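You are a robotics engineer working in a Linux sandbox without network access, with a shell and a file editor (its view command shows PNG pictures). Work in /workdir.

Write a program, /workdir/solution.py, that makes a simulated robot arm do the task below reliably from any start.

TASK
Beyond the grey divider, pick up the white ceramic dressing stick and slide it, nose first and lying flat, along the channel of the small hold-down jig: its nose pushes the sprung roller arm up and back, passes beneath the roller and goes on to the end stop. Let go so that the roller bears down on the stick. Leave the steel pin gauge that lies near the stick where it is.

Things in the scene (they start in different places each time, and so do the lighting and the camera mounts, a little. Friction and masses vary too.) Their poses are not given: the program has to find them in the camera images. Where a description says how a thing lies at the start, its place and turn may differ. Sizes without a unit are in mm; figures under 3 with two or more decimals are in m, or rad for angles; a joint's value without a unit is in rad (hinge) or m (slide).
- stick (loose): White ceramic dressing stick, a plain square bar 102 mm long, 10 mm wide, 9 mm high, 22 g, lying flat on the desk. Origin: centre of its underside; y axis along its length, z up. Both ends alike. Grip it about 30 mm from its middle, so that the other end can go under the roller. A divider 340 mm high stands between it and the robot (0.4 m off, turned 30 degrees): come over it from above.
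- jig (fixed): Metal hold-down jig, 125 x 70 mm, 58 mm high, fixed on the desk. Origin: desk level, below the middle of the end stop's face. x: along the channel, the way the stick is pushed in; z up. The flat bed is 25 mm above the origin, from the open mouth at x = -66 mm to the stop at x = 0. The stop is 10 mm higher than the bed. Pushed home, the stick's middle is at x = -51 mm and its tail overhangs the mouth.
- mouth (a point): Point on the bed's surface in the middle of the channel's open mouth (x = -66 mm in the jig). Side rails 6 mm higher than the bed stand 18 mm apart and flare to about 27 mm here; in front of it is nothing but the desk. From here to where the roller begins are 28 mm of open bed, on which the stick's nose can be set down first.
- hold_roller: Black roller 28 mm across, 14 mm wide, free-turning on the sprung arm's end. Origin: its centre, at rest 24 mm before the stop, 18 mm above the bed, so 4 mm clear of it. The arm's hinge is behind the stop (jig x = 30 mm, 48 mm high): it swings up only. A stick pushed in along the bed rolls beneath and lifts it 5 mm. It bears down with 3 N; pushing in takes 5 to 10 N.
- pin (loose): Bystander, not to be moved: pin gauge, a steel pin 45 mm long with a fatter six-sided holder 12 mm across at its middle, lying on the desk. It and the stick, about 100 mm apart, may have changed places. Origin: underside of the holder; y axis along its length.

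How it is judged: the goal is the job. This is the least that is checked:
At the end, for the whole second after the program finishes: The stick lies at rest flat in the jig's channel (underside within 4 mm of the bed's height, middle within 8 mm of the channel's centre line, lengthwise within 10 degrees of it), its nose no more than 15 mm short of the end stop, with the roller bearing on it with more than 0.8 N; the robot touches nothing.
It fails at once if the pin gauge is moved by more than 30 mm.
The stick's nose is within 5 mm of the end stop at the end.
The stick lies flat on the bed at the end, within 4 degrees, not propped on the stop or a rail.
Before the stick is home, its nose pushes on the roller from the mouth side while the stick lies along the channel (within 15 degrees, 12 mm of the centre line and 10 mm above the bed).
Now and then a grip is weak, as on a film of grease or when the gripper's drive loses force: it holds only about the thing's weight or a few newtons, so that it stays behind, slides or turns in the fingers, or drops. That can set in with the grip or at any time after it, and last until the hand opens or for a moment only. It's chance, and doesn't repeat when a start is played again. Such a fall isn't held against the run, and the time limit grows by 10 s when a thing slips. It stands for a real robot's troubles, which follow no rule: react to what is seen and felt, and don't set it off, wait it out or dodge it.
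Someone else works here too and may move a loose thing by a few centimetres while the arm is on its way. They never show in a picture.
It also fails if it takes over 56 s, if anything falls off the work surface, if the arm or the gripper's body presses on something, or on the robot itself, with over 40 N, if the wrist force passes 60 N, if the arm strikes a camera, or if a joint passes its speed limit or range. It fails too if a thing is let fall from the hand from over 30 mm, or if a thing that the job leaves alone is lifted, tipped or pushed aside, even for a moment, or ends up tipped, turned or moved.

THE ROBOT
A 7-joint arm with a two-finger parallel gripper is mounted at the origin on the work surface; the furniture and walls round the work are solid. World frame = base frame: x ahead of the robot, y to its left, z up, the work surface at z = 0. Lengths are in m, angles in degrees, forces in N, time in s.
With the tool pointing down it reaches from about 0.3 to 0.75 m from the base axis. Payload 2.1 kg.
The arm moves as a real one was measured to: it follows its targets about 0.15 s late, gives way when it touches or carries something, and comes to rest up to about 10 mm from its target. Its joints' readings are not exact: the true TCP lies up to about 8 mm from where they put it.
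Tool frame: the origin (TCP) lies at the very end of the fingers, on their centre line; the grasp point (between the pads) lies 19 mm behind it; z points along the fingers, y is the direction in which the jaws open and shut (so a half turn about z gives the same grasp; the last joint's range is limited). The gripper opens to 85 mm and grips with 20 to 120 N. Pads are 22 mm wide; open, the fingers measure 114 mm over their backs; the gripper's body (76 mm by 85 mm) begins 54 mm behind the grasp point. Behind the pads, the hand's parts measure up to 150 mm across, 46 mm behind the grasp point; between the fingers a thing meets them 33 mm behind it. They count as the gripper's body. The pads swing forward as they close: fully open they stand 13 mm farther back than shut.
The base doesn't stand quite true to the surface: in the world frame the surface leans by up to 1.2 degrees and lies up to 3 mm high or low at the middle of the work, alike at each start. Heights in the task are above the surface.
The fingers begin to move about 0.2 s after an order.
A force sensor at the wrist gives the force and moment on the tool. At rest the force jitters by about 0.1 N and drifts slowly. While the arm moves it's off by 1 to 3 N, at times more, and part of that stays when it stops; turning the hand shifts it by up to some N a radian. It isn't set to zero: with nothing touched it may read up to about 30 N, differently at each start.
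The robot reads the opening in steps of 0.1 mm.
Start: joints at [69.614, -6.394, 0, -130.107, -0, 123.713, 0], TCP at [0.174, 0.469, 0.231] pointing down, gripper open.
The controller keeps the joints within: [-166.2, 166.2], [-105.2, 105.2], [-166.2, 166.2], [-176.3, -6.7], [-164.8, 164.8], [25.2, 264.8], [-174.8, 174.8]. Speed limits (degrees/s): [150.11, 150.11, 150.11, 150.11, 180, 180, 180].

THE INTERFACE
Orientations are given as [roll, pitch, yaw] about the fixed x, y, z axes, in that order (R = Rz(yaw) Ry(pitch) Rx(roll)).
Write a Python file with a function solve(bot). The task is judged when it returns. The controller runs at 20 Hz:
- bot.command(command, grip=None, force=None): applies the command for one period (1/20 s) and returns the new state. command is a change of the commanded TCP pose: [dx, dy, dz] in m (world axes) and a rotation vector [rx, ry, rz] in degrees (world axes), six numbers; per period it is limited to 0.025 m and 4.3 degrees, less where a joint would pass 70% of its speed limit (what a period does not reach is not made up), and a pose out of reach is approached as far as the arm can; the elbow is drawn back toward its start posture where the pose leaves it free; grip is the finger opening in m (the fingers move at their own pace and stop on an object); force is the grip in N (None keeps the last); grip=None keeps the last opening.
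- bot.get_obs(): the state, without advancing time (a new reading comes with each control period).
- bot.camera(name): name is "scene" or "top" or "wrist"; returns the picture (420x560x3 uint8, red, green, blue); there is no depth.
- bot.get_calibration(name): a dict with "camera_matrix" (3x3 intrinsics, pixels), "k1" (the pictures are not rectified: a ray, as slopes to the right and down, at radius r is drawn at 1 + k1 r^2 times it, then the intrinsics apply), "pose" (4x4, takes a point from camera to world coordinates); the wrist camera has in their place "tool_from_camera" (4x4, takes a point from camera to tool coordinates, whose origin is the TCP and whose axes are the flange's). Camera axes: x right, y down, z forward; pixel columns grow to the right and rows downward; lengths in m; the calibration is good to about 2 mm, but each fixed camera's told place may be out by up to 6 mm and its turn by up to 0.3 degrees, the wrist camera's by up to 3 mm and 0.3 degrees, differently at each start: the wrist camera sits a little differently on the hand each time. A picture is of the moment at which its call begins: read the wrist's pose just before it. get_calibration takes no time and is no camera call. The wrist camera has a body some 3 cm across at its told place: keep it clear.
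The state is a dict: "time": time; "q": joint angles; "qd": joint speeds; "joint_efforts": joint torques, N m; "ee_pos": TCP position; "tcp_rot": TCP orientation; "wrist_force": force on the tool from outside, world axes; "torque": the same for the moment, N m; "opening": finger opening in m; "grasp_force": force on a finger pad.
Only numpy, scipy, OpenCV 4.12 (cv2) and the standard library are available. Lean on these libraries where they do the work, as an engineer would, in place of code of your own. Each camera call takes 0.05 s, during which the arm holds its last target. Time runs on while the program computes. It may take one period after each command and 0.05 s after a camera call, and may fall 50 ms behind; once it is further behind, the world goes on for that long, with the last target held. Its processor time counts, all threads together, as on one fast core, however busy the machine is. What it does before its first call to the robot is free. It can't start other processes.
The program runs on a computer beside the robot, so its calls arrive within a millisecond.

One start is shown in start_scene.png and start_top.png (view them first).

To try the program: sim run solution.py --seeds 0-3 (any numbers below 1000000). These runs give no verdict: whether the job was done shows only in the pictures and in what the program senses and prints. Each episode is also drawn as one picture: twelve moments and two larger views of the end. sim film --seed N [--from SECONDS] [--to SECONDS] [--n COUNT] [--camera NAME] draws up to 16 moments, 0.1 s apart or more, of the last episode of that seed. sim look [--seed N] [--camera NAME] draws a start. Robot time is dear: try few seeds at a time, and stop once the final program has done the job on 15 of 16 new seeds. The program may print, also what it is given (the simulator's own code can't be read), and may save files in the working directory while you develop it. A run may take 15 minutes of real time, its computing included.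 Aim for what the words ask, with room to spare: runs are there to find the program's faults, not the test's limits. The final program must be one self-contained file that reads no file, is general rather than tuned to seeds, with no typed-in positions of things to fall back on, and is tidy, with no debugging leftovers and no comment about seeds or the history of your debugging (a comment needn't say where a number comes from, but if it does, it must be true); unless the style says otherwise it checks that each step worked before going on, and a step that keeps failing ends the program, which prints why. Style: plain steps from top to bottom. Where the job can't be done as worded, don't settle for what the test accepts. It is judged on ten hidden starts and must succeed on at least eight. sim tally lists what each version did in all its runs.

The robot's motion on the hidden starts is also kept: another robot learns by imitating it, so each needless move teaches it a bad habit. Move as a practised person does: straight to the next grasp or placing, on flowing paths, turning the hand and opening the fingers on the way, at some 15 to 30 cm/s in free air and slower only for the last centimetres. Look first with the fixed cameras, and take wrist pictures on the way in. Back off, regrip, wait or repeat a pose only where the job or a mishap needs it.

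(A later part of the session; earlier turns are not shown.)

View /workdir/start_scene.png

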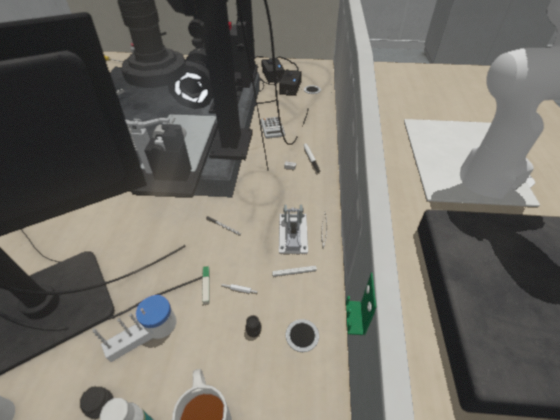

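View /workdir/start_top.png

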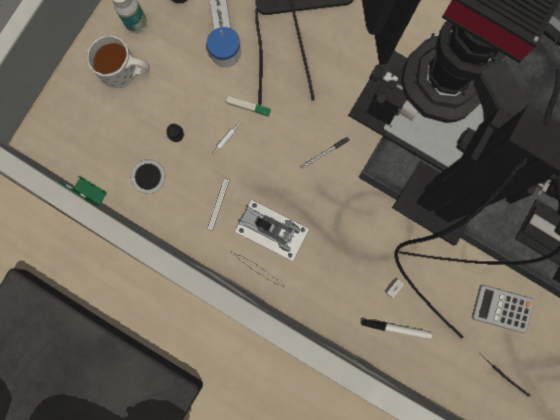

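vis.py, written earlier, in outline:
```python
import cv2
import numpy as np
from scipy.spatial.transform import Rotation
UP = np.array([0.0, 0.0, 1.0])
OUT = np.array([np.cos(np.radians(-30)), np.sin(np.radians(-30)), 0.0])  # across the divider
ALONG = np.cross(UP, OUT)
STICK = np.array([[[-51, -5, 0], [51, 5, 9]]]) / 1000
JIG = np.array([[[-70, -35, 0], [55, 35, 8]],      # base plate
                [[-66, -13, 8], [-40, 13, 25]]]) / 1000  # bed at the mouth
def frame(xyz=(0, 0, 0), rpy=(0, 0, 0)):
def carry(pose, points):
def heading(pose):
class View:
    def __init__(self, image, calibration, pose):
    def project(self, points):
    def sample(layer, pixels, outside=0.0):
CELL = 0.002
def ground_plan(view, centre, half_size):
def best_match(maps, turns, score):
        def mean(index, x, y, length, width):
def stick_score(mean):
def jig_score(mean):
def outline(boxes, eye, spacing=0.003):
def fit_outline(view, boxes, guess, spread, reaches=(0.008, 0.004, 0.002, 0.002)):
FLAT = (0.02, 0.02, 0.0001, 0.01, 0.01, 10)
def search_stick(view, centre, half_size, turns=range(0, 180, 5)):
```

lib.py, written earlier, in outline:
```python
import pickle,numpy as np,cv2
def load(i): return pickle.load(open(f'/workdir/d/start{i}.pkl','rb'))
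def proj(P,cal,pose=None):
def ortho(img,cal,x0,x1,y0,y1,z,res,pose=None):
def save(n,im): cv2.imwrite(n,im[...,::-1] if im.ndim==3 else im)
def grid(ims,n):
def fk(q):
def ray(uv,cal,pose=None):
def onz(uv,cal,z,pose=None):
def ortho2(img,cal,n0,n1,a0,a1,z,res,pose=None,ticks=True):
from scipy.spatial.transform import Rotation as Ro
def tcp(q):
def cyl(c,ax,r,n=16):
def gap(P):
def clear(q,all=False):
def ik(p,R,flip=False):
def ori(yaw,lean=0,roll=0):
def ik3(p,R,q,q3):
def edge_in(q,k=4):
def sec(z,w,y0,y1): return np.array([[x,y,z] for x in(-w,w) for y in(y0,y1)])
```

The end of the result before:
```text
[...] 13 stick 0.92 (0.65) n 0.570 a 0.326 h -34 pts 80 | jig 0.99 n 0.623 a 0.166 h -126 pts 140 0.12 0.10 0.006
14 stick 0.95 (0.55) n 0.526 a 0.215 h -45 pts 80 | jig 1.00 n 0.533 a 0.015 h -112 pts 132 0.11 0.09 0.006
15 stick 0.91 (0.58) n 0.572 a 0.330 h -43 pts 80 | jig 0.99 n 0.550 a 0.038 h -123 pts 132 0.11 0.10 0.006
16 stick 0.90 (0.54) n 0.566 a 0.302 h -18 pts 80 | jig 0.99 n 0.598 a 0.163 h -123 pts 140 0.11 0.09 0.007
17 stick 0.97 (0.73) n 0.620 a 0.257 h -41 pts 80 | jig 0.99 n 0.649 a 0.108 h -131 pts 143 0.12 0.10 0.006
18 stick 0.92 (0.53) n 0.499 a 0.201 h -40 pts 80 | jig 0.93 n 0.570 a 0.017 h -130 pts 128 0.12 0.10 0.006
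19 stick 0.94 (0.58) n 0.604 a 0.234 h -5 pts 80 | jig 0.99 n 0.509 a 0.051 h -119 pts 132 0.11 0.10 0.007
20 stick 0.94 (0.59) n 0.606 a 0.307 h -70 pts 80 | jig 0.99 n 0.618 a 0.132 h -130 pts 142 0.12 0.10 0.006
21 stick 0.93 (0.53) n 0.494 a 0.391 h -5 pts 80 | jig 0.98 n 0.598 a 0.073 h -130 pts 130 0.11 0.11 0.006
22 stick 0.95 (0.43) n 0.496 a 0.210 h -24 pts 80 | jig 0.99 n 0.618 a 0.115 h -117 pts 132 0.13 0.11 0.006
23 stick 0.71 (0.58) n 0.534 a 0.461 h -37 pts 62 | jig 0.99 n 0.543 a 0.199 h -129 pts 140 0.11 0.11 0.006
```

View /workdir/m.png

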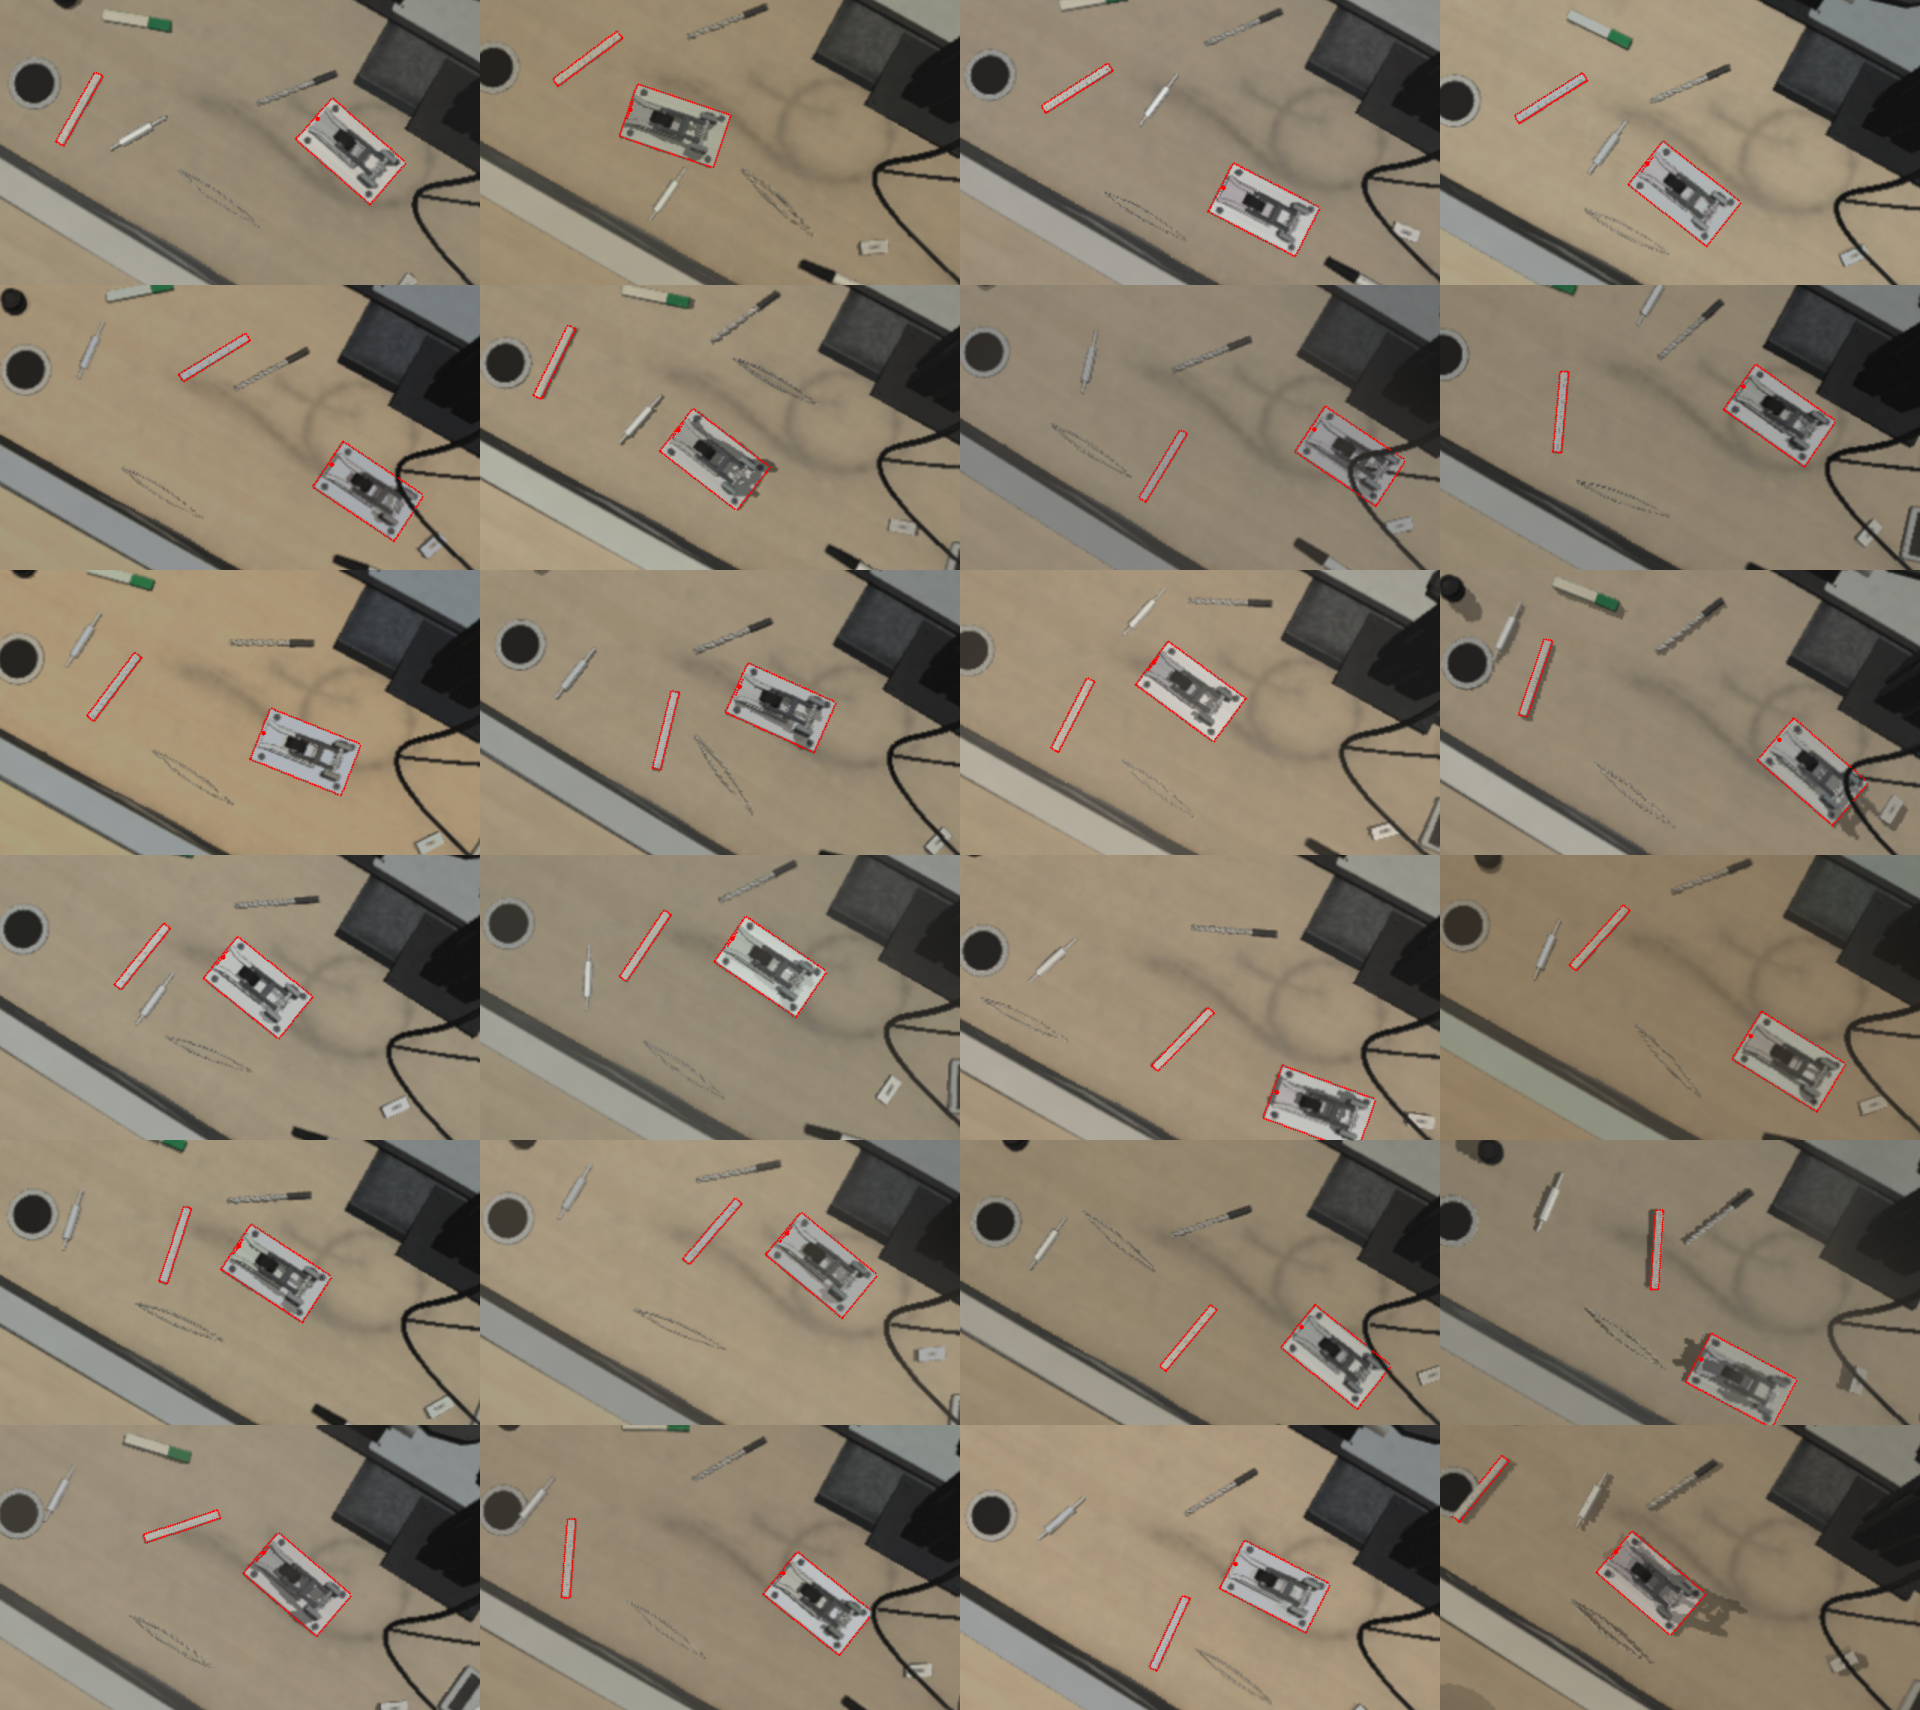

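```bash
cd /workdir; cat > arm.py <<'E'
from vis import *
LINKS = ((0, .333, 0), (0, 0, -90), (0, .316, 90), (.0825, 0, 90), (-.0825, .384, -90), (0, 0, 90), (.088, 0, 90))
TOOL_LENGTH = 0.2804
REST = np.radians([69.614, -6.394, 0, -130.107, 0, 123.713, 0])
ELBOW_PULL = np.array([0, 1, 1, 1, 1, 1, 0])
def link_frames(q):
    frames, pose = [], np.eye(4)
    for (a, d, twist), angle in zip(LINKS, q.T):
        link = np.tile(np.eye(4), (len(q), 1, 1))
        link[:, 0, 0] = link[:, 1, 1] = np.cos(angle)
        link[:, 1, 0] = np.sin(angle)
        link[:, 0, 1] = -np.sin(angle)
        link[:, 2, 3] = d
        pose = pose @ frame((a, 0, 0), (twist, 0, 0)) @ link
        frames.append(pose)
    return np.stack(frames, axis=1)
def step(q,goal,pull):
    F=link_frames(q); tip=F[:,6,:3,3]+TOOL_LENGTH*F[:,6,:3,2]
    ax=F[:,:,:3,2]; J=np.concatenate([np.cross(ax,tip[:,None]-F[:,:,:3,3]),ax],2).transpose(0,2,1)
    e=np.c_[goal[:,:3,3]-tip,Rotation.from_matrix(goal[:,:3,:3]@F[:,6,:3,:3].transpose(0,2,1)).as_rotvec()]
    b=pull*ELBOW_PULL*(REST-q)
    d=b+(J.transpose(0,2,1)@np.linalg.solve(J@J.transpose(0,2,1)+1e-4*np.eye(6),e[...,None]-J@b[...,None]))[...,0]
    return q+d/np.maximum(1,abs(d).max(1,keepdims=True)/.4),np.linalg.norm(e,axis=1)
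def solveq(goal,q0,n=30):
    q=np.tile(np.radians(q0),(len(goal),1))
    for i in range(n): q,e=step(q,goal,.5 if i<n-5 else 0)
    return np.degrees(q),e
def hand(stick,lean,roll=0,turn=0):
    return stick@frame((-.0335,0,.0045),(roll,0,turn))@frame((0,0,.011*np.sin(np.radians(lean))-.0045),(0,lean,0))@frame(rpy=(180,0,180))
E
cat > s7.py <<'E'
from lib import *
from arm import *
np.set_printoptions(precision=0,suppress=True,linewidth=220)
res=pickle.load(open('d/poses.pkl','rb'))
L=[15,20,25,30,35]
def ev(G,q0):
    q,e=solveq(np.array(G),q0); return np.array([clear(a)*1000 if b<1e-3 else -99 for a,b in zip(q,e)]),q
for i,(S,J) in enumerate(res):
    if S[:3,0]@N<0:S=S@frame(rpy=(0,0,180))
    S=frame((0,0,.006))@S;J=frame((0,0,.006))@J
    s='%2d h%4d '%(i,heading(S))
    for t in(0,-15):
        c,q=ev([hand(S,l,0,t) for l in L],[0,45,0,-80,10,110,-140]); s+=' '.join('%3d'%x for x in c)+' q7 %4d |'%q[2,6]
    s+='| '
    for r in(0,-10,-20):
        c,q=ev([hand(J@frame((x,0,.025)),l,r) for x in(-.051,-.11) for l in L],[-20,35,10,-105,25,140,-90]); s+=' '.join('%3d'%x for x in c.reshape(2,-1).min(0))+' |'
    print(s,q[3])
E
python3 s7.py
```

```text
 0 h -28 -34 -20  -1  12  -7 q7 -149 |-32 -16   4  22  10 q7 -138 ||  61  62  61  57  52 | 55  54  51  49  43 | 43  49  46  42  37 | [-39.  48.  16. -86.  25. 119. -85.]
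 1 h -54   2  22  24  12   4 q7 -132 | -1  19  35  25  14 q7 -122 || -40 -29 -13  -3  -2 |  7  17  28  37  40 | 47  52  55  52  47 | [-23.  42.  16. -96.  26. 120. -92.]
 2 h -58  -8  13  32  28  16 q7 -131 |-14   7  26  40  30 q7 -121 || -24 -23 -23 -20 -15 | 22  23  21  20  20 | 59  64  68  64  61 | [ -38.   33.   14. -110.   28.  121. -100.]
 3 h -59   1  22  33  21  12 q7 -129 | -4  16  33  34  23 q7 -119 || -21 -18 -24 -25 -21 | 28  26  19  14  12 | 64  66  63  55  49 | [ -33.   35.   17. -110.   35.  131.  -89.]
 4 h -59  39  33  31   7 -28 q7 -136 | 44  39  33  32  19 q7 -126 ||  29  27  27  28  31 | 70  73  70  68  66 | 70  68  66  62  56 | [-45.  40.  14. -98.  25. 117. -97.]
 5 h -26 -21  -3   7 -19 -99 q7 -149 |-18   2  19   3 -12 q7 -138 || -32 -25 -31 -32 -28 | 19  20  13   7   5 | 58  60  57  49  42 | [ -31.   34.   18. -110.   35.  133.  -88.]
 6 h -29 -29 -10  10  27  41 q7 -164 |-27  -3  18  35  50 q7 -155 ||  69  74  73  69  63 | 68  65  62  57  51 | 58  56  52  47  40 | [-44.  50.  14. -80.  21. 109. -95.]
 7 h  -5 -36 -23  -8   2   9 q7 -174 |-31 -10   7  21  25 q7 -163 ||  64  64  62  58  52 | 56  55  51  48  43 | 40  44  47  43  39 | [-39.  51.  15. -80.  23. 113. -88.]
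 8 h -37 -17   4  22  30  13 q7 -147 |-17   5  25  40  26 q7 -137 ||  14  22  22  25  29 | 50  59  67  68  68 | 70  68  65  61  56 | [-36.  41.  14. -96.  23. 115. -99.]
 9 h -12 -32 -18  -1  12  22 q7 -172 |-29  -7  12  28  40 q7 -161 ||  32  42  53  61  62 | 66  64  62  58  52 | 47  47  45  41  37 | [-31.  48.  15. -84.  22. 113. -92.]
10 h -28 -43 -24  -3  13  27 q7 -156 |-42 -19   3  23  38 q7 -146 ||  18  25  32  33  31 | 56  55  54  51  47 | 39  39  38  36  33 | [-30.  45.  17. -93.  29. 126. -82.]
11 h -17 -31 -11   2   8 -17 q7 -160 |-25  -4  14  20   1 q7 -149 ||  51  46  43  42  43 | 74  74  71  68  62 | 60  57  54  51  46 | [-44.  42.  15. -95.  26. 119. -92.]
12 h -36  -1  19  35  23  13 q7 -149 |  0  21  40  34  22 q7 -139 ||  24  30  38  37  36 | 58  58  56  53  49 | 42  42  40  38  35 | [-32.  45.  17. -92.  28. 125. -84.]
13 h -34   7  26  35  21   8 q7 -152 | 10  31  43  31  23 q7 -142 ||  40  47  54  56  52 | 53  52  51  48  43 | 41  42  41  37  33 | [-33.  48.  16. -86.  26. 120. -85.]
14 h -45 -11  12  32  48  50 q7 -153 |-10  12  31  48  57 q7 -144 || -31 -28 -24 -18 -11 | 17  17  19  21  24 | 57  64  66  66  65 | [ -42.   34.   12. -108.   22.  115. -108.]
15 h -42  10  29  37  23  16 q7 -146 | 10  31  45  33  24 q7 -136 ||  -4  -5  -4  -1   1 | 43  40  38  37  36 | 77  80  79  75  70 | [ -43.   35.   14. -107.   27.  121.  -99.]
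16 h -17   0  17  29  24  11 q7 -167 |  7  27  42  30  22 q7 -156 ||  24  32  41  40  40 | 62  64  63  59  54 | 48  47  45  43  39 | [-33.  44.  16. -92.  27. 121. -88.]
17 h -40  44  42  35  22 -20 q7 -152 | 47  47  38  35  17 q7 -142 ||  58  57  55  51  46 | 50  49  46  43  39 | 26  34  38  40  36 | [-37.  50.  16. -81.  24. 118. -84.]
18 h -40 -32  -8  13  31  47 q7 -158 |-32  -5  14  33  47 q7 -149 ||  16  13  11  12  14 | 63  58  54  51  48 | 73  72  70  67  61 | [ -46.   37.   15. -103.   27.  121.  -96.]
19 h  -4  22  33  34  25   0 q7 -183 | 33  46  39  31  -2 q7 -172 || -45 -46 -44 -39 -34 |  2   0  -1  -1   0 | 49  48  45  41  39 | [ -40.   30.   13. -115.   29.  122. -103.]
20 h -70  34  44  36  29  26 q7 -127 | 28  43  44  37  28 q7 -117 ||  44  50  57  54  53 | 58  58  56  53  48 | 47  47  43  40  36 | [-36.  46.  17. -90.  27. 122. -85.]
21 h  -4 -54 -36 -29 -16 -10 q7 -169 |-47 -32 -13   1  13 q7 -159 ||  39  40  36  35  36 | 73  73  71  67  62 | 58  56  54  52  47 | [-41.  42.  16. -97.  27. 122. -90.]
22 h -24 -39 -20   0  16  31 q7 -168 |-35 -11  10  28  44 q7 -159 ||  40  50  59  62  64 | 69  68  65  61  54 | 52  51  48  45  40 | [-35.  47.  15. -86.  23. 113. -93.]
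23 h -36 -27  -6   8 -12 -54 q7 -140 |-27  -5  13   8  -6 q7 -129 || -21 -14 -17 -20 -18 | 29  32  27  21  17 | 61  62  61  58  55 | [ -31.   37.   18. -107.   34.  132.  -86.]
```

```bash
cd /workdir; cat > s8.py <<'E'
from lib import *
D=[load(i) for i in range(24)]
ims=[]
for z in(0,.06,.12,.2):
  for n in('top','scene'):
    im=np.mean([ortho2(d[n],d['cal_'+n],0.38,0.9,-0.3,0.55,z,0.001,ticks=(d is D[0] or True)).astype(float) for d in D],0)
    ims.append((255*(im/255)**.6).astype(np.uint8))
save('m.png',grid(ims,2))
# divider top edges and desk height from both cameras
for n in('top','scene'):
    im=np.mean([ortho2(d[n],d['cal_'+n],0.35,0.45,-0.1,0.6,.345,0.001,ticks=False).astype(float)[...,2] for d in D],0)
    for c in range(50,700,100):
        p=im[:,c-10:c+10].mean(1);g=np.gradient(p);print(n,'a %.2f'%(.6-c*.001),'far %.3f near %.3f'%(.45-.001*g.argmax(),.45-.001*g.argmin()))
from vis import *
import vis
from scipy.optimize import least_squares
res=pickle.load(open('d/poses.pkl','rb'));P=[]
for d,(S,J) in zip(D,res):
  for B,T in((STICK,S),(JIG,J)):
    v=View(d['scene'],d['cal_scene'],d['cal_scene']['pose'])
    T2,p=fit_outline(v,B,T,FLAT,(.02,.01,.004,.002))
    if len(p)<(50 if B is STICK else 90):continue
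    o1,o2=d['cal_top']['pose'][:3,3],d['cal_scene']['pose'][:3,3]
    t=np.linalg.lstsq(np.c_[T[:3,3]-o1,o2-T2[:3,3]],o2-o1,rcond=None)[0];P.append(o1+t[0]*(T[:3,3]-o1))
P=np.array(P);k=np.linalg.lstsq(np.c_[P[:,:2]-[.6,-.05],np.ones(len(P))],P[:,2],rcond=None);print(len(P),k[0],np.sqrt(k[1]/len(P)))
E
python3 s8.py
```

View /workdir/m.png

```text
top a 0.55 far 0.417 near 0.390
top a 0.45 far 0.417 near 0.389
top a 0.35 far 0.416 near 0.425
top a 0.25 far 0.416 near 0.431
top a 0.15 far 0.415 near 0.383
top a 0.05 far 0.415 near 0.383
top a -0.05 far 0.414 near 0.382
scene a 0.55 far 0.429 near 0.362
scene a 0.45 far 0.426 near 0.351
scene a 0.35 far 0.423 near 0.394
scene a 0.25 far 0.421 near 0.389
scene a 0.15 far 0.418 near 0.387
scene a 0.05 far 0.415 near 0.382
scene a -0.05 far 0.413 near 0.379
48 [ 2.93785843e-02 -8.09868564e-05  2.71838114e-03] [0.00591056]
```

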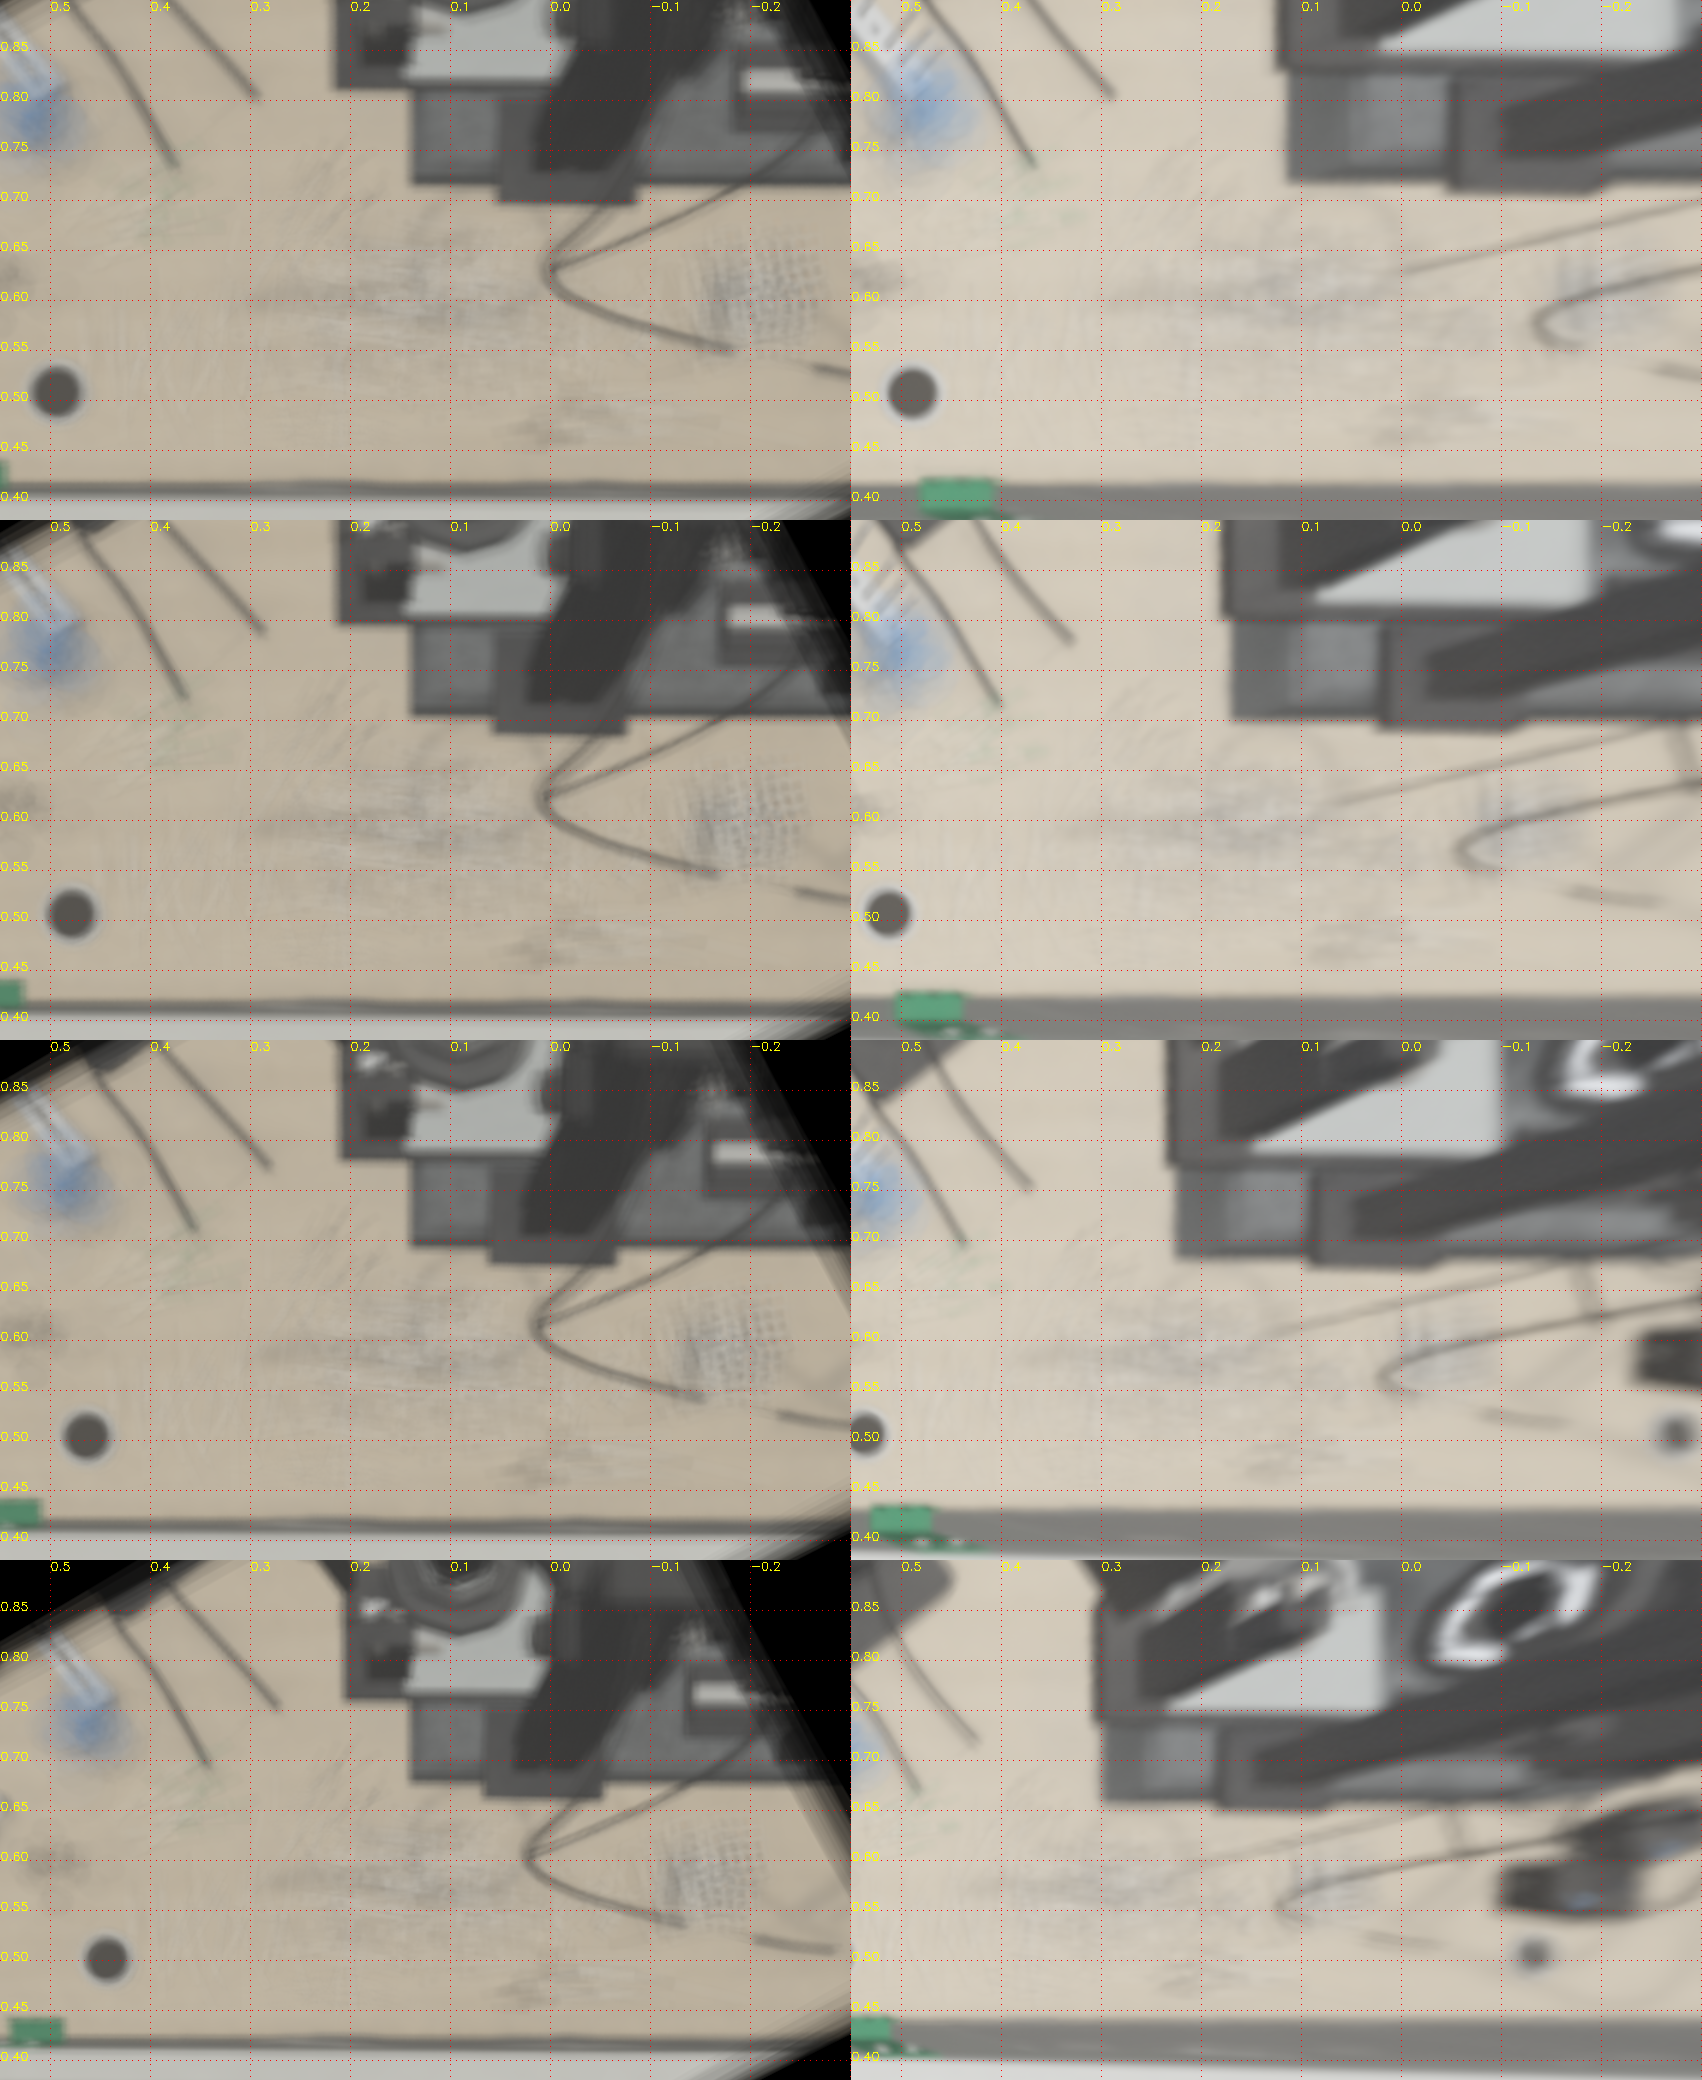

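```bash
cd /workdir; cat > s9.py <<'E'
from lib import *
from scipy.optimize import least_squares
np.set_printoptions(precision=3,suppress=True,linewidth=200)
logs=[pickle.load(open(f'd/{n}.pkl','rb'))[0] for n in('probe','probe3')]
logs[0]=logs[0][:320]
def simq(log,w):
    q=np.array([69.613,-6.4369,0,-130.16,0,123.703,0]);out=[]
    for i,(p,R,o) in enumerate(log):
        gap=1 if i==0 else round((o['time']-log[i-1][2]['time'])*20)
        out+=[q]*(gap-1)
        for it in range(3):
            pp,RR,J,_=tcp(q); e=np.r_[p-pp,Ro.from_matrix(R@RR.T).as_rotvec()]
            Ji=np.linalg.pinv(J); q=q+np.degrees(Ji@e)
            if it==0: q=q+(np.eye(7)-Ji@J)@(w*(Q0-q))
        out.append(q)
    return np.array(out)
for k in(.028,.031,.034):
  C=[simq(l,k*np.array([0,1,1,1,1,1,0])) for l in logs]
  print(k)
  for j in range(7):
    def f(x):
        r=[]
        for c,l in zip(C,logs):
            q=c[0,j];o=[]
            for t in range(len(c)):
                for s in range(1,6):
                    u=np.interp(t-1+s/5-x[2]*20+.5,np.arange(len(c)),c[:,j])-q+x[3]
                    q+=.01/x[1]*np.sign(u)*max(abs(u)-x[0],0)
                o.append(q)
            idx=[round(a[2]['time']*20)-1 for a in l]
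            r.append(np.array(o)[idx]-[a[2]['q'][j] for a in l])
        return np.concatenate(r)
    r=least_squares(f,[.5,.1,.03,0],bounds=([0,.012,-.03,-1],[4,.5,.2,1]),max_nfev=15,x_scale=[1,.1,.1,1]);print(j+1,r.x,r.fun.std().round(3))
E
python3 s9.py
```

```text
0.028
1 [ 0.837  0.09   0.016 -0.271] 0.729
2 [0.679 0.102 0.147 0.153] 0.575
3 [ 0.99   0.141 -0.03   0.445] 0.871
4 [ 0.795  0.211  0.05  -0.384] 0.536
5 [ 1.16   0.159  0.047 -0.354] 0.183
6 [1.812 0.103 0.094 0.243] 0.408
7 [ 1.304  0.109  0.1   -0.034] 0.376
0.031
1 [ 0.826  0.124 -0.003  0.175] 0.536
2 [0.682 0.087 0.16  0.171] 0.588
3 [ 0.812  0.198 -0.03  -0.171] 0.592
4 [ 0.795  0.211  0.05  -0.381] 0.534
5 [ 1.269  0.034  0.162 -0.154] 0.202
6 [1.811 0.103 0.093 0.231] 0.404
7 [ 1.302  0.093  0.118 -0.166] 0.372
0.034
1 [ 0.81   0.168 -0.03   0.535] 0.552
2 [0.688 0.071 0.175 0.186] 0.6
3 [ 0.682  0.192  0.022 -0.677] 0.551
4 [ 0.795  0.21   0.05  -0.379] 0.533
5 [1.302 0.012 0.19  0.031] 0.329
6 [1.809 0.105 0.093 0.222] 0.402
7 [ 1.293  0.076  0.136 -0.27 ] 0.407
```

```bash
cd /workdir; cat >> lib.py <<'E'
def plot(series,name,W=1600,H=170):
    rows=[]
    for title,t,ys in series:
        im=np.full((H,W,3),255,np.uint8);ys=[np.asarray(y,float) for y in ys];lo=min(np.nanmin(y) for y in ys);hi=max(np.nanmax(y) for y in ys)+1e-9
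        fx=lambda t_:(np.asarray(t_)-t[0])/(t[-1]-t[0])*(W-1);fy=lambda y:H-5-(y-lo)/(hi-lo)*(H-10)
        for s in np.arange(np.ceil(t[0]),t[-1]): cv2.line(im,(int(fx(s)),0),(int(fx(s)),H),(225,225,225));cv2.putText(im,'%d'%s,(int(fx(s)),H-3),0,.35,(90,90,90))
        cv2.line(im,(0,int(fy(0))),(W,int(fy(0))),(180,180,180))
        for y,c in zip(ys,[(220,0,0),(0,150,0),(0,0,220),(0,0,0)]): cv2.polylines(im,[np.int32(np.c_[fx(t),fy(np.nan_to_num(y))])],False,c,1,cv2.LINE_AA)
        cv2.putText(im,'%s [%.2f %.2f]'%(title,lo,hi),(5,14),0,.5,(0,0,0));im[-1]=0;rows.append(im)
    save(name,np.vstack(rows))
E
sed -n '1,/return np.array(out)/p' s9.py > s10.py; cat >> s10.py <<'E'
l=logs[1];c=simq(l,.031*np.array([0,1,1,1,1,1,0]));idx=np.array([round(a[2]['time']*20)-1 for a in l]);Q=np.array([a[2]['q'] for a in l])
plot([('j%d'%(j+1),idx/20,[c[idx,j]-Q[:,j],(c[idx,j]-c[np.maximum(idx-3,0),j])]) for j in range(7)],'m.png')
E
python3 s10.py
```

View /workdir/m.png

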